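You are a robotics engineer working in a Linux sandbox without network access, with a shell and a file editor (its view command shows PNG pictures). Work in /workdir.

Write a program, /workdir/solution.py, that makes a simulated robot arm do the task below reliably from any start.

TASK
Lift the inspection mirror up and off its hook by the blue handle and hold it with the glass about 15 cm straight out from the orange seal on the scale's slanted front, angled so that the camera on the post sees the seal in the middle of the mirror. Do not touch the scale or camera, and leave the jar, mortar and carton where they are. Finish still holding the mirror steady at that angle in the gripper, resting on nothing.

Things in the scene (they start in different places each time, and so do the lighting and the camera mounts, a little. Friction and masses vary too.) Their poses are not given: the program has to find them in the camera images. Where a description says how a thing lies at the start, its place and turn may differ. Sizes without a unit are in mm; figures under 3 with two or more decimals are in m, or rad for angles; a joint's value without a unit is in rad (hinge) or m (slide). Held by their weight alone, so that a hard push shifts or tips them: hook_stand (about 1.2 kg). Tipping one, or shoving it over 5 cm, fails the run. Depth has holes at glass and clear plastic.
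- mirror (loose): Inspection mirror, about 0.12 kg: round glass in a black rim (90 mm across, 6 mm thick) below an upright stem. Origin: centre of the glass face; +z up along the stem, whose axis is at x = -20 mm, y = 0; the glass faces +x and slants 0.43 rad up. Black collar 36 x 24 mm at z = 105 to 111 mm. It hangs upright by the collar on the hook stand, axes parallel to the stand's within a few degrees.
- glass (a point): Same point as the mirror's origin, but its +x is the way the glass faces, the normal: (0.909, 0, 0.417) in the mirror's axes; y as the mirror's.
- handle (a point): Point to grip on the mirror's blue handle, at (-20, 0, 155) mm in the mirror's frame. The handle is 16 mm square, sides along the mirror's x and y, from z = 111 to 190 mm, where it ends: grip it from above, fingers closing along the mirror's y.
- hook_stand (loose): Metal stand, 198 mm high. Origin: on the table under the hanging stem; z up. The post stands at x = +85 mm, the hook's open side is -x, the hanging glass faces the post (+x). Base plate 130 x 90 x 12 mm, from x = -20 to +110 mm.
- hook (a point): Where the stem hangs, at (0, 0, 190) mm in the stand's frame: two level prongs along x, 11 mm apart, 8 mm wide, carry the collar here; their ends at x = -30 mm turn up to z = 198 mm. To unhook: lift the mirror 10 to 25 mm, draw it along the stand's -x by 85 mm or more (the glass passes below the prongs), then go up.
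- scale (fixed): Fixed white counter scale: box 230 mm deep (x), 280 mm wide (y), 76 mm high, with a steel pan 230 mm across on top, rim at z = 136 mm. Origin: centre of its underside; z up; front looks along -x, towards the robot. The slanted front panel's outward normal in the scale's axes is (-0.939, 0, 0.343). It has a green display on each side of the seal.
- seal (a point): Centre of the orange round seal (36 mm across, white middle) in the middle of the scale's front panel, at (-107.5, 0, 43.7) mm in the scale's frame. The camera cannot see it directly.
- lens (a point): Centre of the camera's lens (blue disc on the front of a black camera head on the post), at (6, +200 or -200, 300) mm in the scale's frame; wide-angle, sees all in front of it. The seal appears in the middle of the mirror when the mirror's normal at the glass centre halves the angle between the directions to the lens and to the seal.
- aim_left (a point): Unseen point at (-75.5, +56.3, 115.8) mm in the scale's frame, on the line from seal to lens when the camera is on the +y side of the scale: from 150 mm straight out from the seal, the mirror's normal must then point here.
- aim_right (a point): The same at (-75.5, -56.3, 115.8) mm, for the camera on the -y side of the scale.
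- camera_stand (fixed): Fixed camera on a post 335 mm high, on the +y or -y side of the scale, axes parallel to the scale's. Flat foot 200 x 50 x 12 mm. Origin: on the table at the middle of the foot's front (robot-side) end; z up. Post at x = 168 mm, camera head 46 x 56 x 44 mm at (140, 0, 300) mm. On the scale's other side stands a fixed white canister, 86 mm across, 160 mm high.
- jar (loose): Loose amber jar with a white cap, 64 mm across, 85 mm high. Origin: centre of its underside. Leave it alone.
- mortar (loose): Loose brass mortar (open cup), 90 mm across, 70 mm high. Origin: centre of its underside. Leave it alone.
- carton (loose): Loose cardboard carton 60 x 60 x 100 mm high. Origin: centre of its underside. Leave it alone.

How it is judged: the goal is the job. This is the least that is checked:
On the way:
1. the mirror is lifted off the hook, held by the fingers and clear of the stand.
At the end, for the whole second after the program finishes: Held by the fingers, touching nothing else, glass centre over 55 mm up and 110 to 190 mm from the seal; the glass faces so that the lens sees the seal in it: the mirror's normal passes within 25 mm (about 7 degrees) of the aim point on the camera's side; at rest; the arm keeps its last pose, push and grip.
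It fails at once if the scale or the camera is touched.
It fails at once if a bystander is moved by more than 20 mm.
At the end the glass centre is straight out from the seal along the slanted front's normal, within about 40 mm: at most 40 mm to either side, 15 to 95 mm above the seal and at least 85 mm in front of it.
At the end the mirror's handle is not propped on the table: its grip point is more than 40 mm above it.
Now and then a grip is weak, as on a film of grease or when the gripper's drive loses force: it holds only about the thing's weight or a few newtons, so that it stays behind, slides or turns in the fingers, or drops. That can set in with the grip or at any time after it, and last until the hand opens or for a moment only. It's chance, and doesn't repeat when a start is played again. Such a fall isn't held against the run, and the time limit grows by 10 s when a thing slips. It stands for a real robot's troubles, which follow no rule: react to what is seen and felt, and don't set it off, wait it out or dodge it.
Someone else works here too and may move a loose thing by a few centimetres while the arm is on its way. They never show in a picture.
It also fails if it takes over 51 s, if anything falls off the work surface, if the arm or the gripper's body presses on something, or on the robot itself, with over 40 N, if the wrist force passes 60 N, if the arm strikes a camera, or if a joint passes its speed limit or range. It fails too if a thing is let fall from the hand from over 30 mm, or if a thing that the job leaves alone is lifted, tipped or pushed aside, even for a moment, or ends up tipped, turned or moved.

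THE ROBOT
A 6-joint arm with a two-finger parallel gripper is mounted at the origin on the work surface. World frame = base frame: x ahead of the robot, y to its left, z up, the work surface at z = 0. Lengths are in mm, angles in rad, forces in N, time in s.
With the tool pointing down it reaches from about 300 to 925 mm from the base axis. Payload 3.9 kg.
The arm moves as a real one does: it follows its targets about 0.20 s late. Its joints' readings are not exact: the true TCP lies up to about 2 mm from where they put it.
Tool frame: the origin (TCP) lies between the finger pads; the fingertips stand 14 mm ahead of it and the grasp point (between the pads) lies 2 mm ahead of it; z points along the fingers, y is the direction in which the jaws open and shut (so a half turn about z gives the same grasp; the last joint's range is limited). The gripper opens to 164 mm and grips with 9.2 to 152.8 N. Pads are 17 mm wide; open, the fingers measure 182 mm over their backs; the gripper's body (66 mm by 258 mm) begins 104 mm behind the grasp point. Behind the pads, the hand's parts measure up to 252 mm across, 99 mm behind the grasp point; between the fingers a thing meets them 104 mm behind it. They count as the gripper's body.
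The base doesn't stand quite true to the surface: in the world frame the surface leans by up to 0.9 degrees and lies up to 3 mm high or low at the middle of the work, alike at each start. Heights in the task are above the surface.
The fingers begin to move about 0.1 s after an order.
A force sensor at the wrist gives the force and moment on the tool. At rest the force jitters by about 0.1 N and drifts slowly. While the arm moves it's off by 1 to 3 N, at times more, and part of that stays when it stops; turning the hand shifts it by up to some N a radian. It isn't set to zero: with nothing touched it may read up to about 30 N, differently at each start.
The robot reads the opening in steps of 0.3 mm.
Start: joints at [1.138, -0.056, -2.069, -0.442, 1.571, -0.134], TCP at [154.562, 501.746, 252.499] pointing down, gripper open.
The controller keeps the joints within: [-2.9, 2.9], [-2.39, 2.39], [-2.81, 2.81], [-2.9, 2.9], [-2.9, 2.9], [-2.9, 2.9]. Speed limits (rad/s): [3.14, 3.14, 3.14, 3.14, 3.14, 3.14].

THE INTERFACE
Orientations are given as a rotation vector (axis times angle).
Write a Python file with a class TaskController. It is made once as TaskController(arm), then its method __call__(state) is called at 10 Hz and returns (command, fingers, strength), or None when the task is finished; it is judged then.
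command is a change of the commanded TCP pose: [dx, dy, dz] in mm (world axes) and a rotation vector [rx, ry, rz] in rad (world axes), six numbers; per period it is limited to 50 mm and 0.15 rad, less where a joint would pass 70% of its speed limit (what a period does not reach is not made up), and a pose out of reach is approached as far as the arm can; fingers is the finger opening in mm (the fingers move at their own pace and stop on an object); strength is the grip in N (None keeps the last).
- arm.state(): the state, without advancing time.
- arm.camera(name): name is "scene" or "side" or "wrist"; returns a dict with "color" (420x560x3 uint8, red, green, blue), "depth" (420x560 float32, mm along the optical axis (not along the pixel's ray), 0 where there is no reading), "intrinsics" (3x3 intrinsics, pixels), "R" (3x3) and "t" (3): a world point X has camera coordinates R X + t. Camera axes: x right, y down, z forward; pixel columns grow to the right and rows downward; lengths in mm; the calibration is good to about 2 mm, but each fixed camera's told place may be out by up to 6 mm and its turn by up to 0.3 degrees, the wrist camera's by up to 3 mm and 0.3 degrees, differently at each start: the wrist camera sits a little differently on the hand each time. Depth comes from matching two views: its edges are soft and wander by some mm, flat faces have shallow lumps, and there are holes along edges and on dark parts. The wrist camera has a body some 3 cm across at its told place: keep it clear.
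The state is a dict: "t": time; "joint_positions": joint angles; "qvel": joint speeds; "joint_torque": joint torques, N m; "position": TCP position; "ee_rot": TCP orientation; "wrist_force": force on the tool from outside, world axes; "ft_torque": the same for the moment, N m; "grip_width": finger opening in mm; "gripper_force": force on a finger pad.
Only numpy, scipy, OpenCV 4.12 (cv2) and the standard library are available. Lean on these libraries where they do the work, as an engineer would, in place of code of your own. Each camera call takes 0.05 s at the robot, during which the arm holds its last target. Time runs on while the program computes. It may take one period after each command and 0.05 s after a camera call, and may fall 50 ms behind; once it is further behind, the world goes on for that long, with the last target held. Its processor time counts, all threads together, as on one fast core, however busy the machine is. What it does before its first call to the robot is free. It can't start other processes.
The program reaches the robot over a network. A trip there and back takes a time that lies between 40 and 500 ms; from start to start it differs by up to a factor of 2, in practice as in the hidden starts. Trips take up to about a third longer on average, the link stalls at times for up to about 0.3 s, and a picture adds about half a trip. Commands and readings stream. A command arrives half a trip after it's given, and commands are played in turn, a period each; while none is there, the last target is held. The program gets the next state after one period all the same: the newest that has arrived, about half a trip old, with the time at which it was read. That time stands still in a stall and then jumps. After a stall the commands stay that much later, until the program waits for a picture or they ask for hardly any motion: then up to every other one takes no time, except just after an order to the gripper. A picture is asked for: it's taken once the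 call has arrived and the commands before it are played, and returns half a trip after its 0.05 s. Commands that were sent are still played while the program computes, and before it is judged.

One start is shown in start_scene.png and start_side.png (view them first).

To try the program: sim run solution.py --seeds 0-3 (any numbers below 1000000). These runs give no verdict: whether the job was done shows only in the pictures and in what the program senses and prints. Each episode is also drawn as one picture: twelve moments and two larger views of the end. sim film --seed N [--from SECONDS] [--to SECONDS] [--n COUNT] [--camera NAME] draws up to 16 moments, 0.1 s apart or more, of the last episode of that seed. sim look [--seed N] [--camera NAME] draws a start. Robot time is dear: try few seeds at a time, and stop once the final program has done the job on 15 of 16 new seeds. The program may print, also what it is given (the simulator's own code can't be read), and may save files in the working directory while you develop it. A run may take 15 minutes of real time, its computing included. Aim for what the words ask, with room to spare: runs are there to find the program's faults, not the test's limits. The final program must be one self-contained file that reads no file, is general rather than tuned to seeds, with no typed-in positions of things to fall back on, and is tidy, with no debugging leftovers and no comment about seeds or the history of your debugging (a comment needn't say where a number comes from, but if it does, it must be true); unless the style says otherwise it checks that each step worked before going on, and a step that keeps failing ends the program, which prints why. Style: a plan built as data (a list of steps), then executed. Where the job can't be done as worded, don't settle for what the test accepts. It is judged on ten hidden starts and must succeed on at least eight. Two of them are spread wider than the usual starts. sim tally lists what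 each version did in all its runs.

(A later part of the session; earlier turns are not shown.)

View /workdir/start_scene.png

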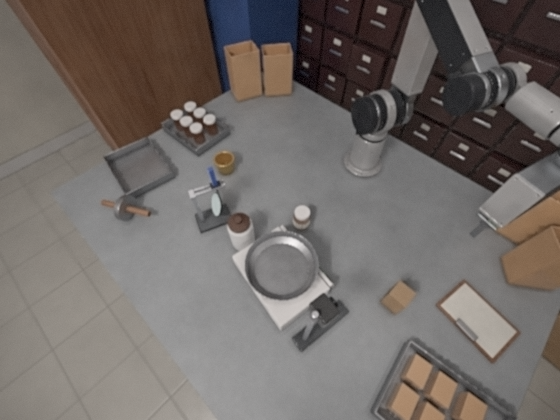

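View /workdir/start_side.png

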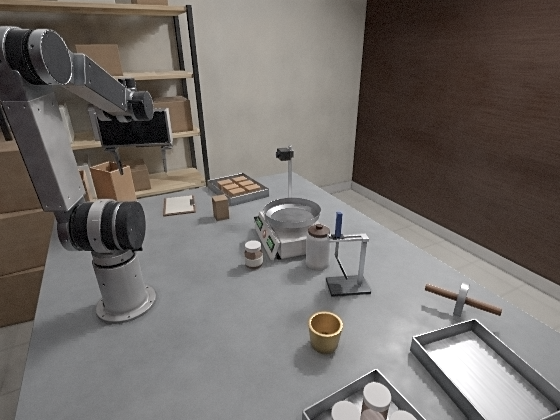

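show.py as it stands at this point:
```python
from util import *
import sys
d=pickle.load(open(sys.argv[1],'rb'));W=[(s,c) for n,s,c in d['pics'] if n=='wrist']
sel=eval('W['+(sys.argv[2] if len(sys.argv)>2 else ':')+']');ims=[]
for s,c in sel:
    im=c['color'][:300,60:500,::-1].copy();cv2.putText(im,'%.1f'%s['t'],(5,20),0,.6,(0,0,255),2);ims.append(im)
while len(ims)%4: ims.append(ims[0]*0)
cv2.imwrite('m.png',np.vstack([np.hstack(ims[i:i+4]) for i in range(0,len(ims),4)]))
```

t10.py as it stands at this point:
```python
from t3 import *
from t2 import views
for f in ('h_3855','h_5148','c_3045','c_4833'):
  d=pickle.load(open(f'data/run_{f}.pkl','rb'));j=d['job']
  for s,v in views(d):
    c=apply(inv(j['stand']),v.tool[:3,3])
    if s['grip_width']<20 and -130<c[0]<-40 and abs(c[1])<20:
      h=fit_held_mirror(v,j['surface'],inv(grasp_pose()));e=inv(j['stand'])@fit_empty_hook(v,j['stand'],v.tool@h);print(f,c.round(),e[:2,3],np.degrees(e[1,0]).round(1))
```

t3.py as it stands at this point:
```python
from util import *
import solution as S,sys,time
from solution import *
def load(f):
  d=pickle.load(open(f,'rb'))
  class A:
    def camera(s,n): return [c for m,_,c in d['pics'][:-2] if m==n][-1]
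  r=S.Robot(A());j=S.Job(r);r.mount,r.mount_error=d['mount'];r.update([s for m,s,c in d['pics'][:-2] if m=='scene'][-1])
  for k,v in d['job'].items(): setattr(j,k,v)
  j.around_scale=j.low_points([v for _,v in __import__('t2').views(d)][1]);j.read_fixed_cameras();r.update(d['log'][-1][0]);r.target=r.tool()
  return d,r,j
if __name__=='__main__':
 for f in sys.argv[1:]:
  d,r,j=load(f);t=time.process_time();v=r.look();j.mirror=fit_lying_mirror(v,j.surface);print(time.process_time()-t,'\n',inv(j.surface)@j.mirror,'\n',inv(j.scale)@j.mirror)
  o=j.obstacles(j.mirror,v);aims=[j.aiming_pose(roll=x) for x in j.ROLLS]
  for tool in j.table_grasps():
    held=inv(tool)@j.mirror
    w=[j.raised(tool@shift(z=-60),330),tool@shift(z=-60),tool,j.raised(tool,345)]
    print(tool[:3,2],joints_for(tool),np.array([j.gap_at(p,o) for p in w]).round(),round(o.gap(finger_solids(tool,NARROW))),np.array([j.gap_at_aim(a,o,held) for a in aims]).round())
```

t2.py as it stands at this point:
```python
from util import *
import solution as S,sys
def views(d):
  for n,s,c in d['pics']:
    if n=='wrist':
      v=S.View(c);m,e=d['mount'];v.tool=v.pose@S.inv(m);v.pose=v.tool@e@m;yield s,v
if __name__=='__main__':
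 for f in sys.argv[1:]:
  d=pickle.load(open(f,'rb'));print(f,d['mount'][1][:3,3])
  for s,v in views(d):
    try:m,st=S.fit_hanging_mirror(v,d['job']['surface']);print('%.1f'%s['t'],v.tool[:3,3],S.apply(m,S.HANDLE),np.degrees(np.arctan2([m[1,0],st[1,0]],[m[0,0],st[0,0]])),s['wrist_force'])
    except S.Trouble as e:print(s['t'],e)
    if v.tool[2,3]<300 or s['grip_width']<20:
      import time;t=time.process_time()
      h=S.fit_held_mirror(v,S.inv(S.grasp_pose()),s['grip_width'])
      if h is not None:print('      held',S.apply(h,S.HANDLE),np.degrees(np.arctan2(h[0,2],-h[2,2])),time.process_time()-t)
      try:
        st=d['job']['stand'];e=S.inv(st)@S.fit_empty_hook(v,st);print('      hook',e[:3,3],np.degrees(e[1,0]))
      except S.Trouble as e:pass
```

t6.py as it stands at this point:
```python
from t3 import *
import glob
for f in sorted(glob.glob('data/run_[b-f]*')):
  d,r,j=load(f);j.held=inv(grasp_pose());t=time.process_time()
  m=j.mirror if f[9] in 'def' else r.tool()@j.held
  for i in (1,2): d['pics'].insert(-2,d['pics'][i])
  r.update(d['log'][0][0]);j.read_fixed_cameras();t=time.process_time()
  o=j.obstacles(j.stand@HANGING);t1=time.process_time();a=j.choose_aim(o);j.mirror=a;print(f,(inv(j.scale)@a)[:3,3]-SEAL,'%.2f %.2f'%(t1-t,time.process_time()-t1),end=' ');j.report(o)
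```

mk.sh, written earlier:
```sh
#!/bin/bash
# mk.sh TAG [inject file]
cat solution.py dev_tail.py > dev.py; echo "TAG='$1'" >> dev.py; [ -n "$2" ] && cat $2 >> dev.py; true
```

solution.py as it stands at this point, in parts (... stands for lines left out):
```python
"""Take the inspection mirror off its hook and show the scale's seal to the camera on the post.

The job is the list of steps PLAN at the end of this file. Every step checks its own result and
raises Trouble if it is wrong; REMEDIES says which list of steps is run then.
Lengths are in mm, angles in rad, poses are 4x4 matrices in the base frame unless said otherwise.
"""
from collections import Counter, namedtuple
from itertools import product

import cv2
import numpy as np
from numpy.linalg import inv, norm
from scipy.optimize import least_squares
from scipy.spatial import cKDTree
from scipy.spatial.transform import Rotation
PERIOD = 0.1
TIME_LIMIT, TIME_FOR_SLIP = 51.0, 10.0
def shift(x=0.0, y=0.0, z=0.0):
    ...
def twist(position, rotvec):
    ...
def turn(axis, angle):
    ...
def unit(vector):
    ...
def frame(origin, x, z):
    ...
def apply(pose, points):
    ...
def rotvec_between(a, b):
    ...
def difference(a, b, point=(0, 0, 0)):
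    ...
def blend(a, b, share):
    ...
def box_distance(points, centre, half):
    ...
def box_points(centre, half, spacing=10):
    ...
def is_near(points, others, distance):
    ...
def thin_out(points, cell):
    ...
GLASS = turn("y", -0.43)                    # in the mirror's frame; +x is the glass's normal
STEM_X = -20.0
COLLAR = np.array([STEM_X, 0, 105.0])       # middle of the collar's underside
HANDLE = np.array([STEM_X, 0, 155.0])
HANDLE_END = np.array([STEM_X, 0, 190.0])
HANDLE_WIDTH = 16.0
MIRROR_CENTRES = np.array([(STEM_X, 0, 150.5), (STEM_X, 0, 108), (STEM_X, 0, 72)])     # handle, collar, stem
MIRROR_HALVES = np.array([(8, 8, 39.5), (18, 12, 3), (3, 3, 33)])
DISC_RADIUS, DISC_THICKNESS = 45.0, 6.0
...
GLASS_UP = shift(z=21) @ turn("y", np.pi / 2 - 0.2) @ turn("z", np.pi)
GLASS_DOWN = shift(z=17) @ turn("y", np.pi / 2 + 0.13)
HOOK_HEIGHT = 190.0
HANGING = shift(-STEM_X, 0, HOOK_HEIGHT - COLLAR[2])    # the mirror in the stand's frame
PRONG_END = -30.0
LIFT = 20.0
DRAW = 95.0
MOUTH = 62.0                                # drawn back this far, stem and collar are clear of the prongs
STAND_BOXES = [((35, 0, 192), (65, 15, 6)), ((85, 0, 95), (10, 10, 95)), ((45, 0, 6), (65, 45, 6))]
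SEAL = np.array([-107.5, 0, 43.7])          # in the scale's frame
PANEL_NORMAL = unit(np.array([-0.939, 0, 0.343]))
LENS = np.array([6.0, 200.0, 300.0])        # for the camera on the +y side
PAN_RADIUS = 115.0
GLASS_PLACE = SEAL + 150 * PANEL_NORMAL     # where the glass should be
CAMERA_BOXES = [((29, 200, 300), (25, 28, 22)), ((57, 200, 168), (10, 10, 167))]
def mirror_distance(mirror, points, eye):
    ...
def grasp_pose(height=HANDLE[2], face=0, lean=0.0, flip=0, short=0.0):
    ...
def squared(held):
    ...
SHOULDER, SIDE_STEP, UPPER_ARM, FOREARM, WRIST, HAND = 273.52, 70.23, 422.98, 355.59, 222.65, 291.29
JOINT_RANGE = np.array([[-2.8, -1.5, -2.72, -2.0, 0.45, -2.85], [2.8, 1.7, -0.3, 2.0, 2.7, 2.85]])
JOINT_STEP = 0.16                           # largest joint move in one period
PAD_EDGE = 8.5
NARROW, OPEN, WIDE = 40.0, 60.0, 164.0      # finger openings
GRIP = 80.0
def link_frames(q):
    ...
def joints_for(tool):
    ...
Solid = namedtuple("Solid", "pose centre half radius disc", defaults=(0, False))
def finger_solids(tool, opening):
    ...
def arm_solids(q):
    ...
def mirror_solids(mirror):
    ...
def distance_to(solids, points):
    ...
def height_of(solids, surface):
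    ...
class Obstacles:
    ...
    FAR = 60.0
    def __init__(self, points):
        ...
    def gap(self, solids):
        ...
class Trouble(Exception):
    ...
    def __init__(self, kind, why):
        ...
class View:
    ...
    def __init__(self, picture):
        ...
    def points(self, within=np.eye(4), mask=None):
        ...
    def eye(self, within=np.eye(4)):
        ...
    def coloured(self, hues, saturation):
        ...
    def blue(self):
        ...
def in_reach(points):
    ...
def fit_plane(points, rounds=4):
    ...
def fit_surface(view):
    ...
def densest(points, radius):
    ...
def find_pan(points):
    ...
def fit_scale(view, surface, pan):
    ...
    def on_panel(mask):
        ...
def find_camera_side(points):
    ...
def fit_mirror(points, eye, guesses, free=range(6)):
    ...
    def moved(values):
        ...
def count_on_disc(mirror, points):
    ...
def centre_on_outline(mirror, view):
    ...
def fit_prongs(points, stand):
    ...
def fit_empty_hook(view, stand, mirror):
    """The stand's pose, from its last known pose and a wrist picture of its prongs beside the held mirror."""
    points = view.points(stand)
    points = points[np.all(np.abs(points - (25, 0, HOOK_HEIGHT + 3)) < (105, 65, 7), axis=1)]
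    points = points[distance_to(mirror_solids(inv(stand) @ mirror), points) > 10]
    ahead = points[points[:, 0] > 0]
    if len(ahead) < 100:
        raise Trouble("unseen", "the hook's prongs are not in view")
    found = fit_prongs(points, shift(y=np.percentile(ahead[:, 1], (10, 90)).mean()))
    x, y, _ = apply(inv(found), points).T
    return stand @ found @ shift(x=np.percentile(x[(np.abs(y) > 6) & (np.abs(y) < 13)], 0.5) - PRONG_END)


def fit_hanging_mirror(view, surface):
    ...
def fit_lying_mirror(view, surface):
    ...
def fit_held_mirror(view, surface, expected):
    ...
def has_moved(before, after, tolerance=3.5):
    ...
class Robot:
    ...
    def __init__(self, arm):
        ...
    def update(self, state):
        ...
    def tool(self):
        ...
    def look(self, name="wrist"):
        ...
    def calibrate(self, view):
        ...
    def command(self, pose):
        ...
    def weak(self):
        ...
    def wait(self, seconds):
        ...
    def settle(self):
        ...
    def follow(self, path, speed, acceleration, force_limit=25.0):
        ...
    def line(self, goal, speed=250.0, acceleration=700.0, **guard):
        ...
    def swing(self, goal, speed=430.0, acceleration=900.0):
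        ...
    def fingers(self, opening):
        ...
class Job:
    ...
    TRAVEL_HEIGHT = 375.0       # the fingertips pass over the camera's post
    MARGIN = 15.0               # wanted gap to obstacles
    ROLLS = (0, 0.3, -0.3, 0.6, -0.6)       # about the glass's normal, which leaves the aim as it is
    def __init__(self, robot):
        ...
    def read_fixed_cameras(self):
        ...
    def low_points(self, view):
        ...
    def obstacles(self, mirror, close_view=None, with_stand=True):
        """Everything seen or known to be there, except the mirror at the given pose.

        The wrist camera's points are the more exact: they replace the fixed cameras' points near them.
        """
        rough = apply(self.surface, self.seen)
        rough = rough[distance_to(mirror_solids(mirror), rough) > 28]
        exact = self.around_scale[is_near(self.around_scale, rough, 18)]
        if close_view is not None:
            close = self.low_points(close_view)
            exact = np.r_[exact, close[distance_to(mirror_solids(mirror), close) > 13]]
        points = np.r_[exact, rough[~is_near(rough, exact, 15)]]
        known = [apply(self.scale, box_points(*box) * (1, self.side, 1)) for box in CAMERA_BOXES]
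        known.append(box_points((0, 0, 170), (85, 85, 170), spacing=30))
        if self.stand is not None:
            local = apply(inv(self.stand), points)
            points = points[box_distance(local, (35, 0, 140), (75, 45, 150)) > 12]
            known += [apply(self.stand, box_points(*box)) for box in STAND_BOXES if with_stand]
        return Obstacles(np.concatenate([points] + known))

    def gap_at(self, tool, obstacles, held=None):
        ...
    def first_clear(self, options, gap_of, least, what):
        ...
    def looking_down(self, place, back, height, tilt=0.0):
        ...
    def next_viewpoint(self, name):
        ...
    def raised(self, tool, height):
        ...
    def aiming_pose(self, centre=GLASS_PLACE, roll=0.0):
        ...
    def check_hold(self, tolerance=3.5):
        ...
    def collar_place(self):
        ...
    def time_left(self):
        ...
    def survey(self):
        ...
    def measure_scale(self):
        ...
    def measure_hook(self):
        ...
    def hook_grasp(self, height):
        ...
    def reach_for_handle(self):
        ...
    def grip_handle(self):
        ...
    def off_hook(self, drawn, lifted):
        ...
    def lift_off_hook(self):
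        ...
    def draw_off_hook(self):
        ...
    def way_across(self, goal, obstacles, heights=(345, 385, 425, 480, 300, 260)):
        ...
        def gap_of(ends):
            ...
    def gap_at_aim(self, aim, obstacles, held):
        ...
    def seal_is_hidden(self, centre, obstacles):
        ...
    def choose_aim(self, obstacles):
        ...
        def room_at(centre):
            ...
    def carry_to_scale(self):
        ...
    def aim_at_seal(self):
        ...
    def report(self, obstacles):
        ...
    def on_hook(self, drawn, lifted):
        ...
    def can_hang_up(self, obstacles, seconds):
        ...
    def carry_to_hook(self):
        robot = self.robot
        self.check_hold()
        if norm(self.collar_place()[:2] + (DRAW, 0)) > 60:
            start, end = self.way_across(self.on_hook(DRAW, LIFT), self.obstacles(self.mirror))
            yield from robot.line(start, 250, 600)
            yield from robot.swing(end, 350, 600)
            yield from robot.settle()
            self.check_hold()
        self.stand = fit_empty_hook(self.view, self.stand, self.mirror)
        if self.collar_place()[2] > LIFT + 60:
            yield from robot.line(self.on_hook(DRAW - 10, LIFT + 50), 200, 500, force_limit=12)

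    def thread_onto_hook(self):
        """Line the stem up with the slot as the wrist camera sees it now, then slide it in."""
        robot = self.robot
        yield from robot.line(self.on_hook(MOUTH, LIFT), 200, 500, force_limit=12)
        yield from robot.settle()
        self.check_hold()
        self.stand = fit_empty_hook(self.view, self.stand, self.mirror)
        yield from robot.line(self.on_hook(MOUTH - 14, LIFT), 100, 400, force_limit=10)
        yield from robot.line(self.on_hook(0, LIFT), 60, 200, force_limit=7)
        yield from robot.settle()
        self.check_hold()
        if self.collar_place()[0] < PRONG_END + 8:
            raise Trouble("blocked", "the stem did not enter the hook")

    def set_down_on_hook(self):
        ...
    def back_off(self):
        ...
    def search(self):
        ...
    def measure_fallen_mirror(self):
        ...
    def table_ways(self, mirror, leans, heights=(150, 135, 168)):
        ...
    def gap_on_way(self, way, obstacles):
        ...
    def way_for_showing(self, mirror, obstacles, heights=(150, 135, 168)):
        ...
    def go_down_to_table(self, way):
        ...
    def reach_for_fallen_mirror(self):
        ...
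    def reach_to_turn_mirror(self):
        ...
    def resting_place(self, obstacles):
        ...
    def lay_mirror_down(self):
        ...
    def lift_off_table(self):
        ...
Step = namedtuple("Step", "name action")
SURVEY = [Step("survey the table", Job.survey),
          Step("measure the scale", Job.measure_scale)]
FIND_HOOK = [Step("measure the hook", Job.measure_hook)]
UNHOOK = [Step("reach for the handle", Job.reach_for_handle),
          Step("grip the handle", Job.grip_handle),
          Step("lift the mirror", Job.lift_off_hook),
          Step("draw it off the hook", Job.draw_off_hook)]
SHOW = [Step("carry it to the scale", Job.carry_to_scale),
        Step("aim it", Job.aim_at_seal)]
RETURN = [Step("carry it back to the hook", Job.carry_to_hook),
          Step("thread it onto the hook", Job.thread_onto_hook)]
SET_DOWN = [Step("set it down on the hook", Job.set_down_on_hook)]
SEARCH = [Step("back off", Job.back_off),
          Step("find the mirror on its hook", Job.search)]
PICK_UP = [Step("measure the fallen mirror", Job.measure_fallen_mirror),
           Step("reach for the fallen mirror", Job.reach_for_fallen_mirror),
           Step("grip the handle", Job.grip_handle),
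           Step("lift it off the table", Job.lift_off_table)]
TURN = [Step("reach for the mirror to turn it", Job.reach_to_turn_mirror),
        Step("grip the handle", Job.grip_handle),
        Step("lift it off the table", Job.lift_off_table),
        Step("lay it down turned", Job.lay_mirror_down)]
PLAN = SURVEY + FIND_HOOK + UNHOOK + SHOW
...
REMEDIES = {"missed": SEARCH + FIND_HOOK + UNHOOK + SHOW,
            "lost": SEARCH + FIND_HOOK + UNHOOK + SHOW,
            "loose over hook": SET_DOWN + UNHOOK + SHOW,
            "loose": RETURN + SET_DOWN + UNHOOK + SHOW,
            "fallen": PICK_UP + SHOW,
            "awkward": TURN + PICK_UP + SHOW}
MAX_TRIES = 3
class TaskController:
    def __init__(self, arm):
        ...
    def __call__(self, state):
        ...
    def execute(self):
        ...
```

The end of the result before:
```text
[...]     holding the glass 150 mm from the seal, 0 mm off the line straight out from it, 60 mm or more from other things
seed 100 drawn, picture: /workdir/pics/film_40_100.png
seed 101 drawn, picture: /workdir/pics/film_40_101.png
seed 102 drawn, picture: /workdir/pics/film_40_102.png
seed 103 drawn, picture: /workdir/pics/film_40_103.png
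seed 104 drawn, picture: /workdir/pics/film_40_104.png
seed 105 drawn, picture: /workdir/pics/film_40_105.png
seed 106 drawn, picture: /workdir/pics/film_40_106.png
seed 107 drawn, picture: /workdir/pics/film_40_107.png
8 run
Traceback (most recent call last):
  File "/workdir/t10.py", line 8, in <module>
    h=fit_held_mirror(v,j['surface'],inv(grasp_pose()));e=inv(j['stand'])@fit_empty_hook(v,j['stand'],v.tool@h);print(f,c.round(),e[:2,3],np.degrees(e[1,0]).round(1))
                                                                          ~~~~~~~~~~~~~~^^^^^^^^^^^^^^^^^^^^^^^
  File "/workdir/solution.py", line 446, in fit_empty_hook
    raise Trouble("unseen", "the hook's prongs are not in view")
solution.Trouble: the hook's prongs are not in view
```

```bash
cd /workdir; python3 show.py data/run_c_3045.pkl 7:15
```

View /workdir/m.png

View /workdir/pics/film_40_102.png

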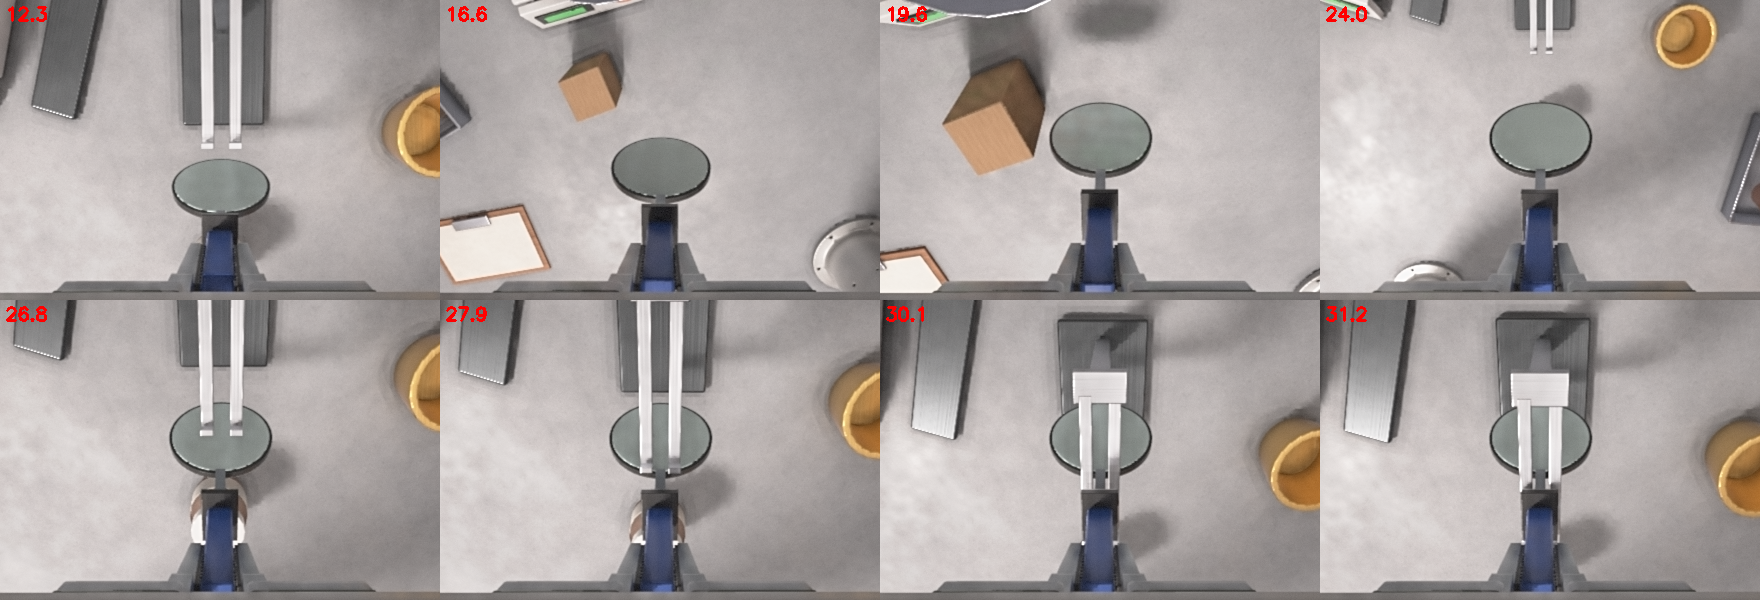

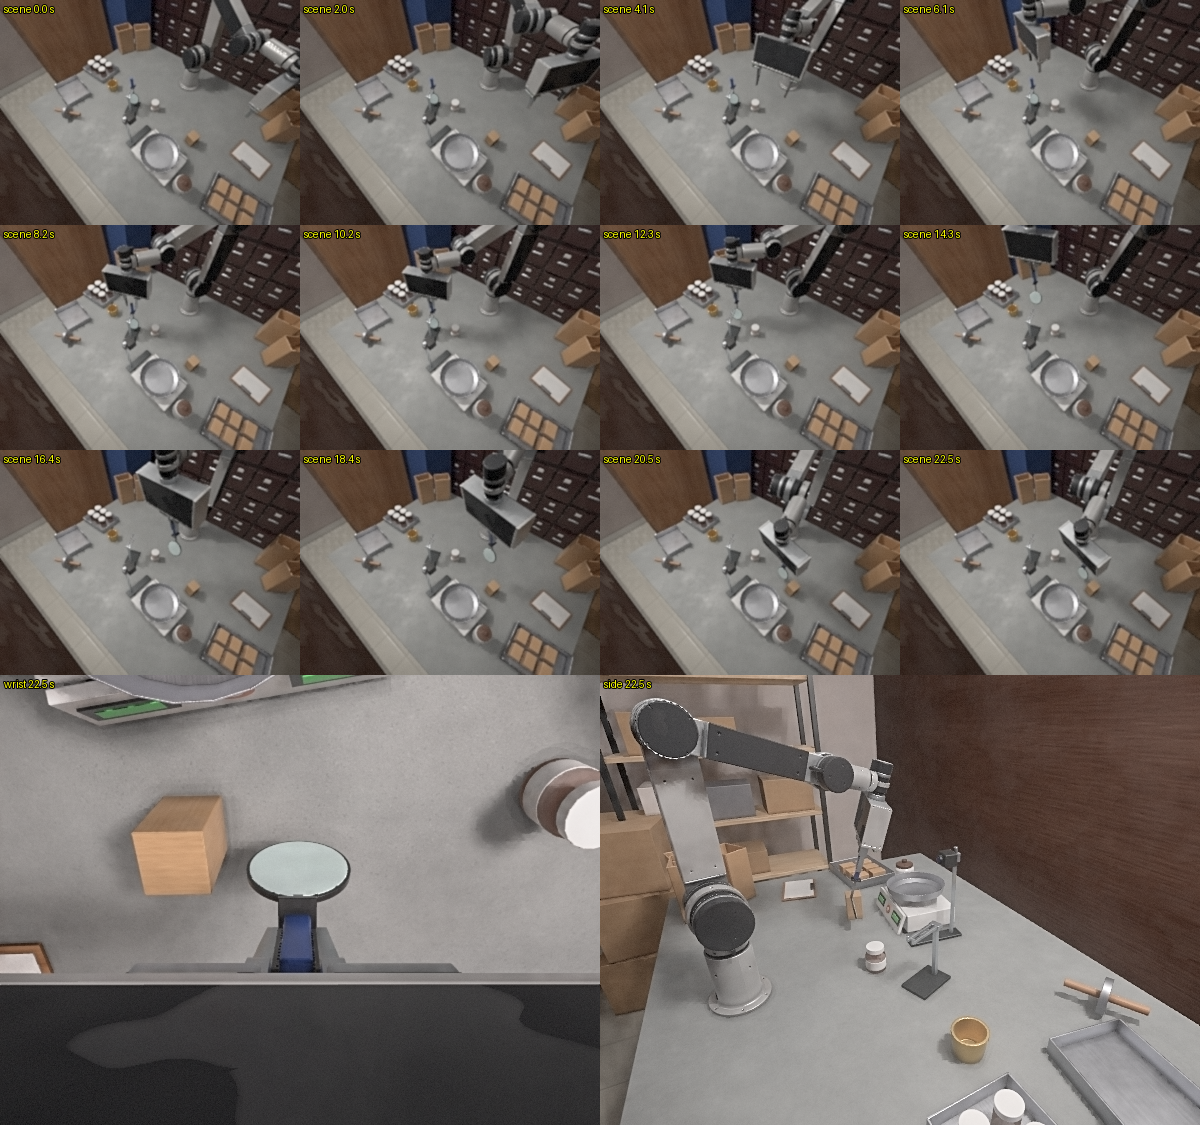

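```bash
cd /workdir; python3 - <<'E'
s=open('solution.py').read()
def rep(a,b,n=1):
    global s
    assert s.count(a)==n,(s.count(a),a)
    s=s.replace(a,b)
rep("""    ahead = points[points[:, 0] > 0]
    if len(ahead) < 100:""","""    if len(points) < 100:""")
rep("ahead[:, 1], (10, 90)","points[:, 1], (10, 90)")
rep("""        self.stand = fit_empty_hook(self.view, self.stand, self.mirror)
        if self.collar_place()[2]""","""        with suppress(Trouble):     # a tilted hand may not see the prongs until it is lower
            self.stand = fit_empty_hook(self.view, self.stand, self.mirror)
        if self.collar_place()[2]""")
rep("from itertools","from contextlib import suppress\nfrom itertools")
open('solution.py','w').write(s)
E
python3 t10.py; ./mk.sh i; sim run dev.py --seeds 102 | tail -4
cat > t11.py <<'E'
from t3 import *
from t2 import views
import glob
ims=[]
for f in glob.glob('data/run_i*')+['data/run_c_3045.pkl']:
  d,r,j=load(f);V=[v for _,v in views(d)];sc=j.scale
  im=np.full((700,700,3),255,np.uint8)
  def dots(P,col):
    P=apply(inv(sc),P);P=P[(P[:,2]>55)&(P[:,2]<130)]
    for x,y,z in P: cv2.circle(im,(int(350-y*3),int(350-(x+230)*3)),1,col,-1)
  dots(apply(j.surface,j.seen),(0,0,255));dots(j.around_scale,(0,160,0));dots(j.low_points(V[8]),(255,0,0))
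  ims.append(im)
cv2.imwrite('m.png',np.hstack(ims))
E
python3 t11.py
```

View /workdir/m.png

```text
h_3855 [-96.  -2. 262.] [ 0.323 -2.019] 1.1
h_3855 [-95.  -2. 344.] [ 1.215 -1.598] 0.9
h_3855 [-112.   -3.  263.] [-0.384 -2.107] 0.9
h_3855 [-95.  -2. 262.] [ 0.158 -1.87 ] 1.0
h_5148 [-96.   1. 312.] [-0.202 -0.62 ] -0.3
h_5148 [-96.   1. 312.] [-0.334 -0.529] -0.4
h_5148 [-62.   0. 263.] [-0.32  -0.385] -0.4
h_5148 [-95.  -0. 312.] [ 0.181 -0.507] -0.4
c_3045 [-90.  -1. 262.] [ 0.838 -1.156] 0.4
    holding the glass 153 mm from the seal, 32 mm off the line straight out from it, 16 mm or more from other things
    /workdir/data/run_i_9628.pkl side -1 t 21.2167
seed 102 drawn, picture: /workdir/pics/film_41_102.png
1 run
Traceback (most recent call last):
  File "/workdir/t10.py", line 8, in <module>
    h=fit_held_mirror(v,j['surface'],inv(grasp_pose()));e=inv(j['stand'])@fit_empty_hook(v,j['stand'],v.tool@h);print(f,c.round(),e[:2,3],np.degrees(e[1,0]).round(1))
                                                                          ~~~~~~~~~~~~~~^^^^^^^^^^^^^^^^^^^^^^^
  File "/workdir/solution.py", line 447, in fit_empty_hook
    found = fit_prongs(points, shift(y=np.percentile(points[:, 1], (10, 90)).mean()))
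  File "/workdir/solution.py", line 434, in fit_prongs
    raise Trouble("unseen", "the hook's prongs are not in view")
solution.Trouble: the hook's prongs are not in view
```

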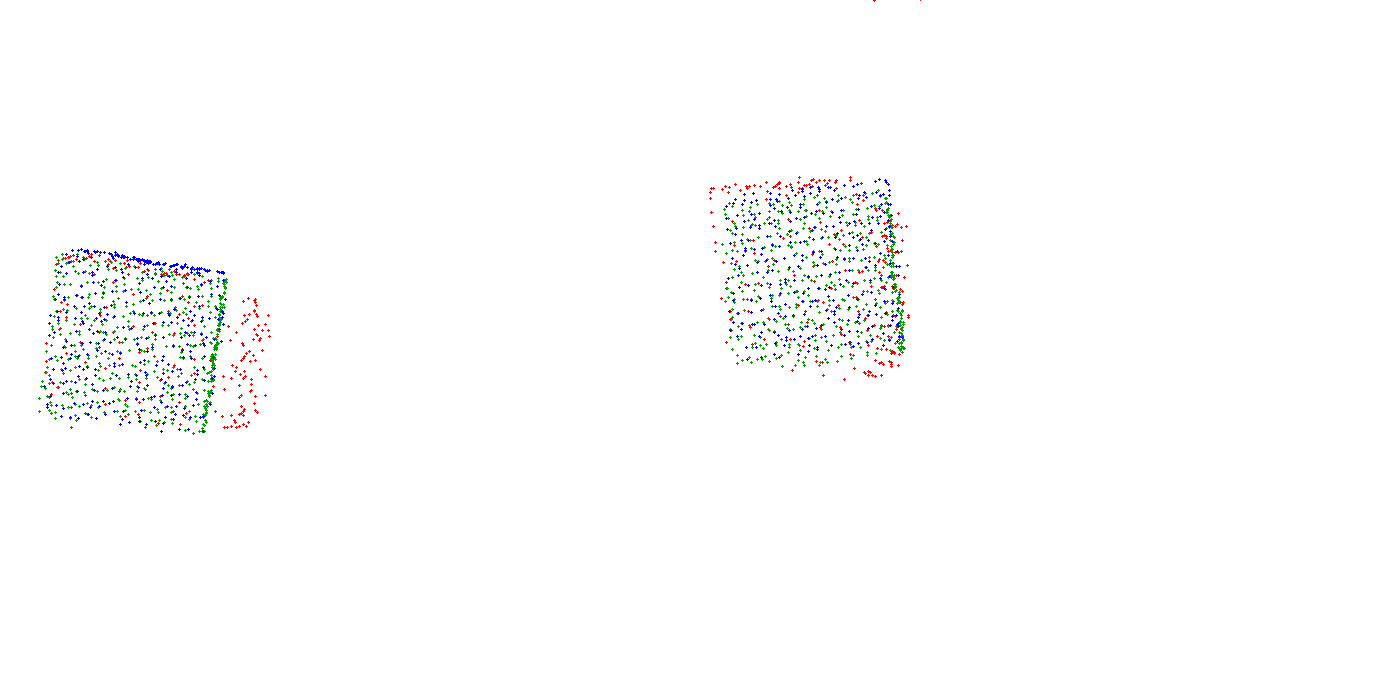

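```bash
cd /workdir; sed -i 's/rough\[~is_near(rough, exact, 15)\]/rough[~is_near(rough, exact, 24)]/' solution.py
python3 - <<'E'
s=open('t10.py').read()
s=s.replace("      h=fit_held","      try:h=fit_held")+"      except Trouble as e:print(f,c.round(),e)\n"
open('t10.py','w').write(s)
E
python3 t10.py | grep c_; sed -i 's/run_\[b-f\]/run_[b-fi]/' t6.py; python3 t6.py | grep -v ' 0 mm off'
sim run solution.py --seeds 200-207 | grep -v -e ' s  [a-z]' -e 'printed' -e drawn
```

```text
c_3045 [-90.  -1. 262.] [ 0.838 -1.156] 0.4
c_3045 [-93.  -2. 549.] the hook's prongs are not in view
c_3045 [-83.  -0. 266.] [ 0.347 -1.108] 0.3
c_3045 [-57.  -1. 266.] [ 0.348 -0.839] 0.1
c_3045 [-90.  -0. 262.] [ 0.459 -0.999] 0.2
c_4833 [-92.   0. 262.] [-1.122 -0.592] -0.2
c_4833 [-89.  -2. 549.] the hook's prongs are not in view
c_4833 [-81.   0. 263.] [-0.836 -0.626] 0.1
c_4833 [-55.  -0. 263.] [-0.72  -0.379] -0.4
c_4833 [-90.  -0. 262.] [-1.033 -0.526] -0.3
data/run_c_3045.pkl [-140.894  -11.      51.466] 0.08 0.02 holding the glass 150 mm from the seal, 11 mm off the line straight out from it, 18 mm or more from other things
data/run_e_2212.pkl [-164.894  -22.      51.466] 0.08 0.19 holding the glass 174 mm from the seal, 23 mm off the line straight out from it, 20 mm or more from other things
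data/run_i_9628.pkl [-140.894  -22.      51.466] 0.08 0.08 holding the glass 152 mm from the seal, 22 mm off the line straight out from it, 23 mm or more from other things
seed 200: ran (27.65 s)
  peaks (forces smoothed over 0.04 s; joint_speed as a share of its limit): {'wrist_N': 2.61, 'joint_speed': 0.26}
    could not lift the mirror: the grip is weak
    holding the glass 150 mm from the seal, 0 mm off the line straight out from it, 60 mm or more from other things
seed 201: ran (19.91 s)
  peaks (forces smoothed over 0.04 s; joint_speed as a share of its limit): {'wrist_N': 2.32, 'joint_speed': 0.27}
    holding the glass 150 mm from the seal, 0 mm off the line straight out from it, 47 mm or more from other things
seed 202: ran (19.67 s)
  peaks (forces smoothed over 0.04 s; joint_speed as a share of its limit): {'wrist_N': 2.16, 'joint_speed': 0.29}
    holding the glass 150 mm from the seal, 0 mm off the line straight out from it, 60 mm or more from other things
seed 203: ran (22.09 s)
  peaks (forces smoothed over 0.04 s; joint_speed as a share of its limit): {'wrist_N': 2.49, 'joint_speed': 0.3}
    holding the glass 150 mm from the seal, 0 mm off the line straight out from it, 60 mm or more from other things
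seed 204: ran (19.55 s)
  peaks (forces smoothed over 0.04 s; joint_speed as a share of its limit): {'wrist_N': 2.3, 'joint_speed': 0.27}
    holding the glass 150 mm from the seal, 0 mm off the line straight out from it, 60 mm or more from other things
seed 205: ran (20.05 s)
  peaks (forces smoothed over 0.04 s; joint_speed as a share of its limit): {'wrist_N': 3.81, 'joint_speed': 0.32}
    holding the glass 150 mm from the seal, 0 mm off the line straight out from it, 60 mm or more from other things
seed 206: ran (20.02 s)
  peaks (forces smoothed over 0.04 s; joint_speed as a share of its limit): {'wrist_N': 2.84, 'joint_speed': 0.27}
    holding the glass 150 mm from the seal, 1 mm off the line straight out from it, 60 mm or more from other things
seed 207: ran (19.62 s)
  peaks (forces smoothed over 0.04 s; joint_speed as a share of its limit): {'wrist_N': 2.47, 'joint_speed': 0.27}
    holding the glass 150 mm from the seal, 0 mm off the line straight out from it, 60 mm or more from other things
8 run
```

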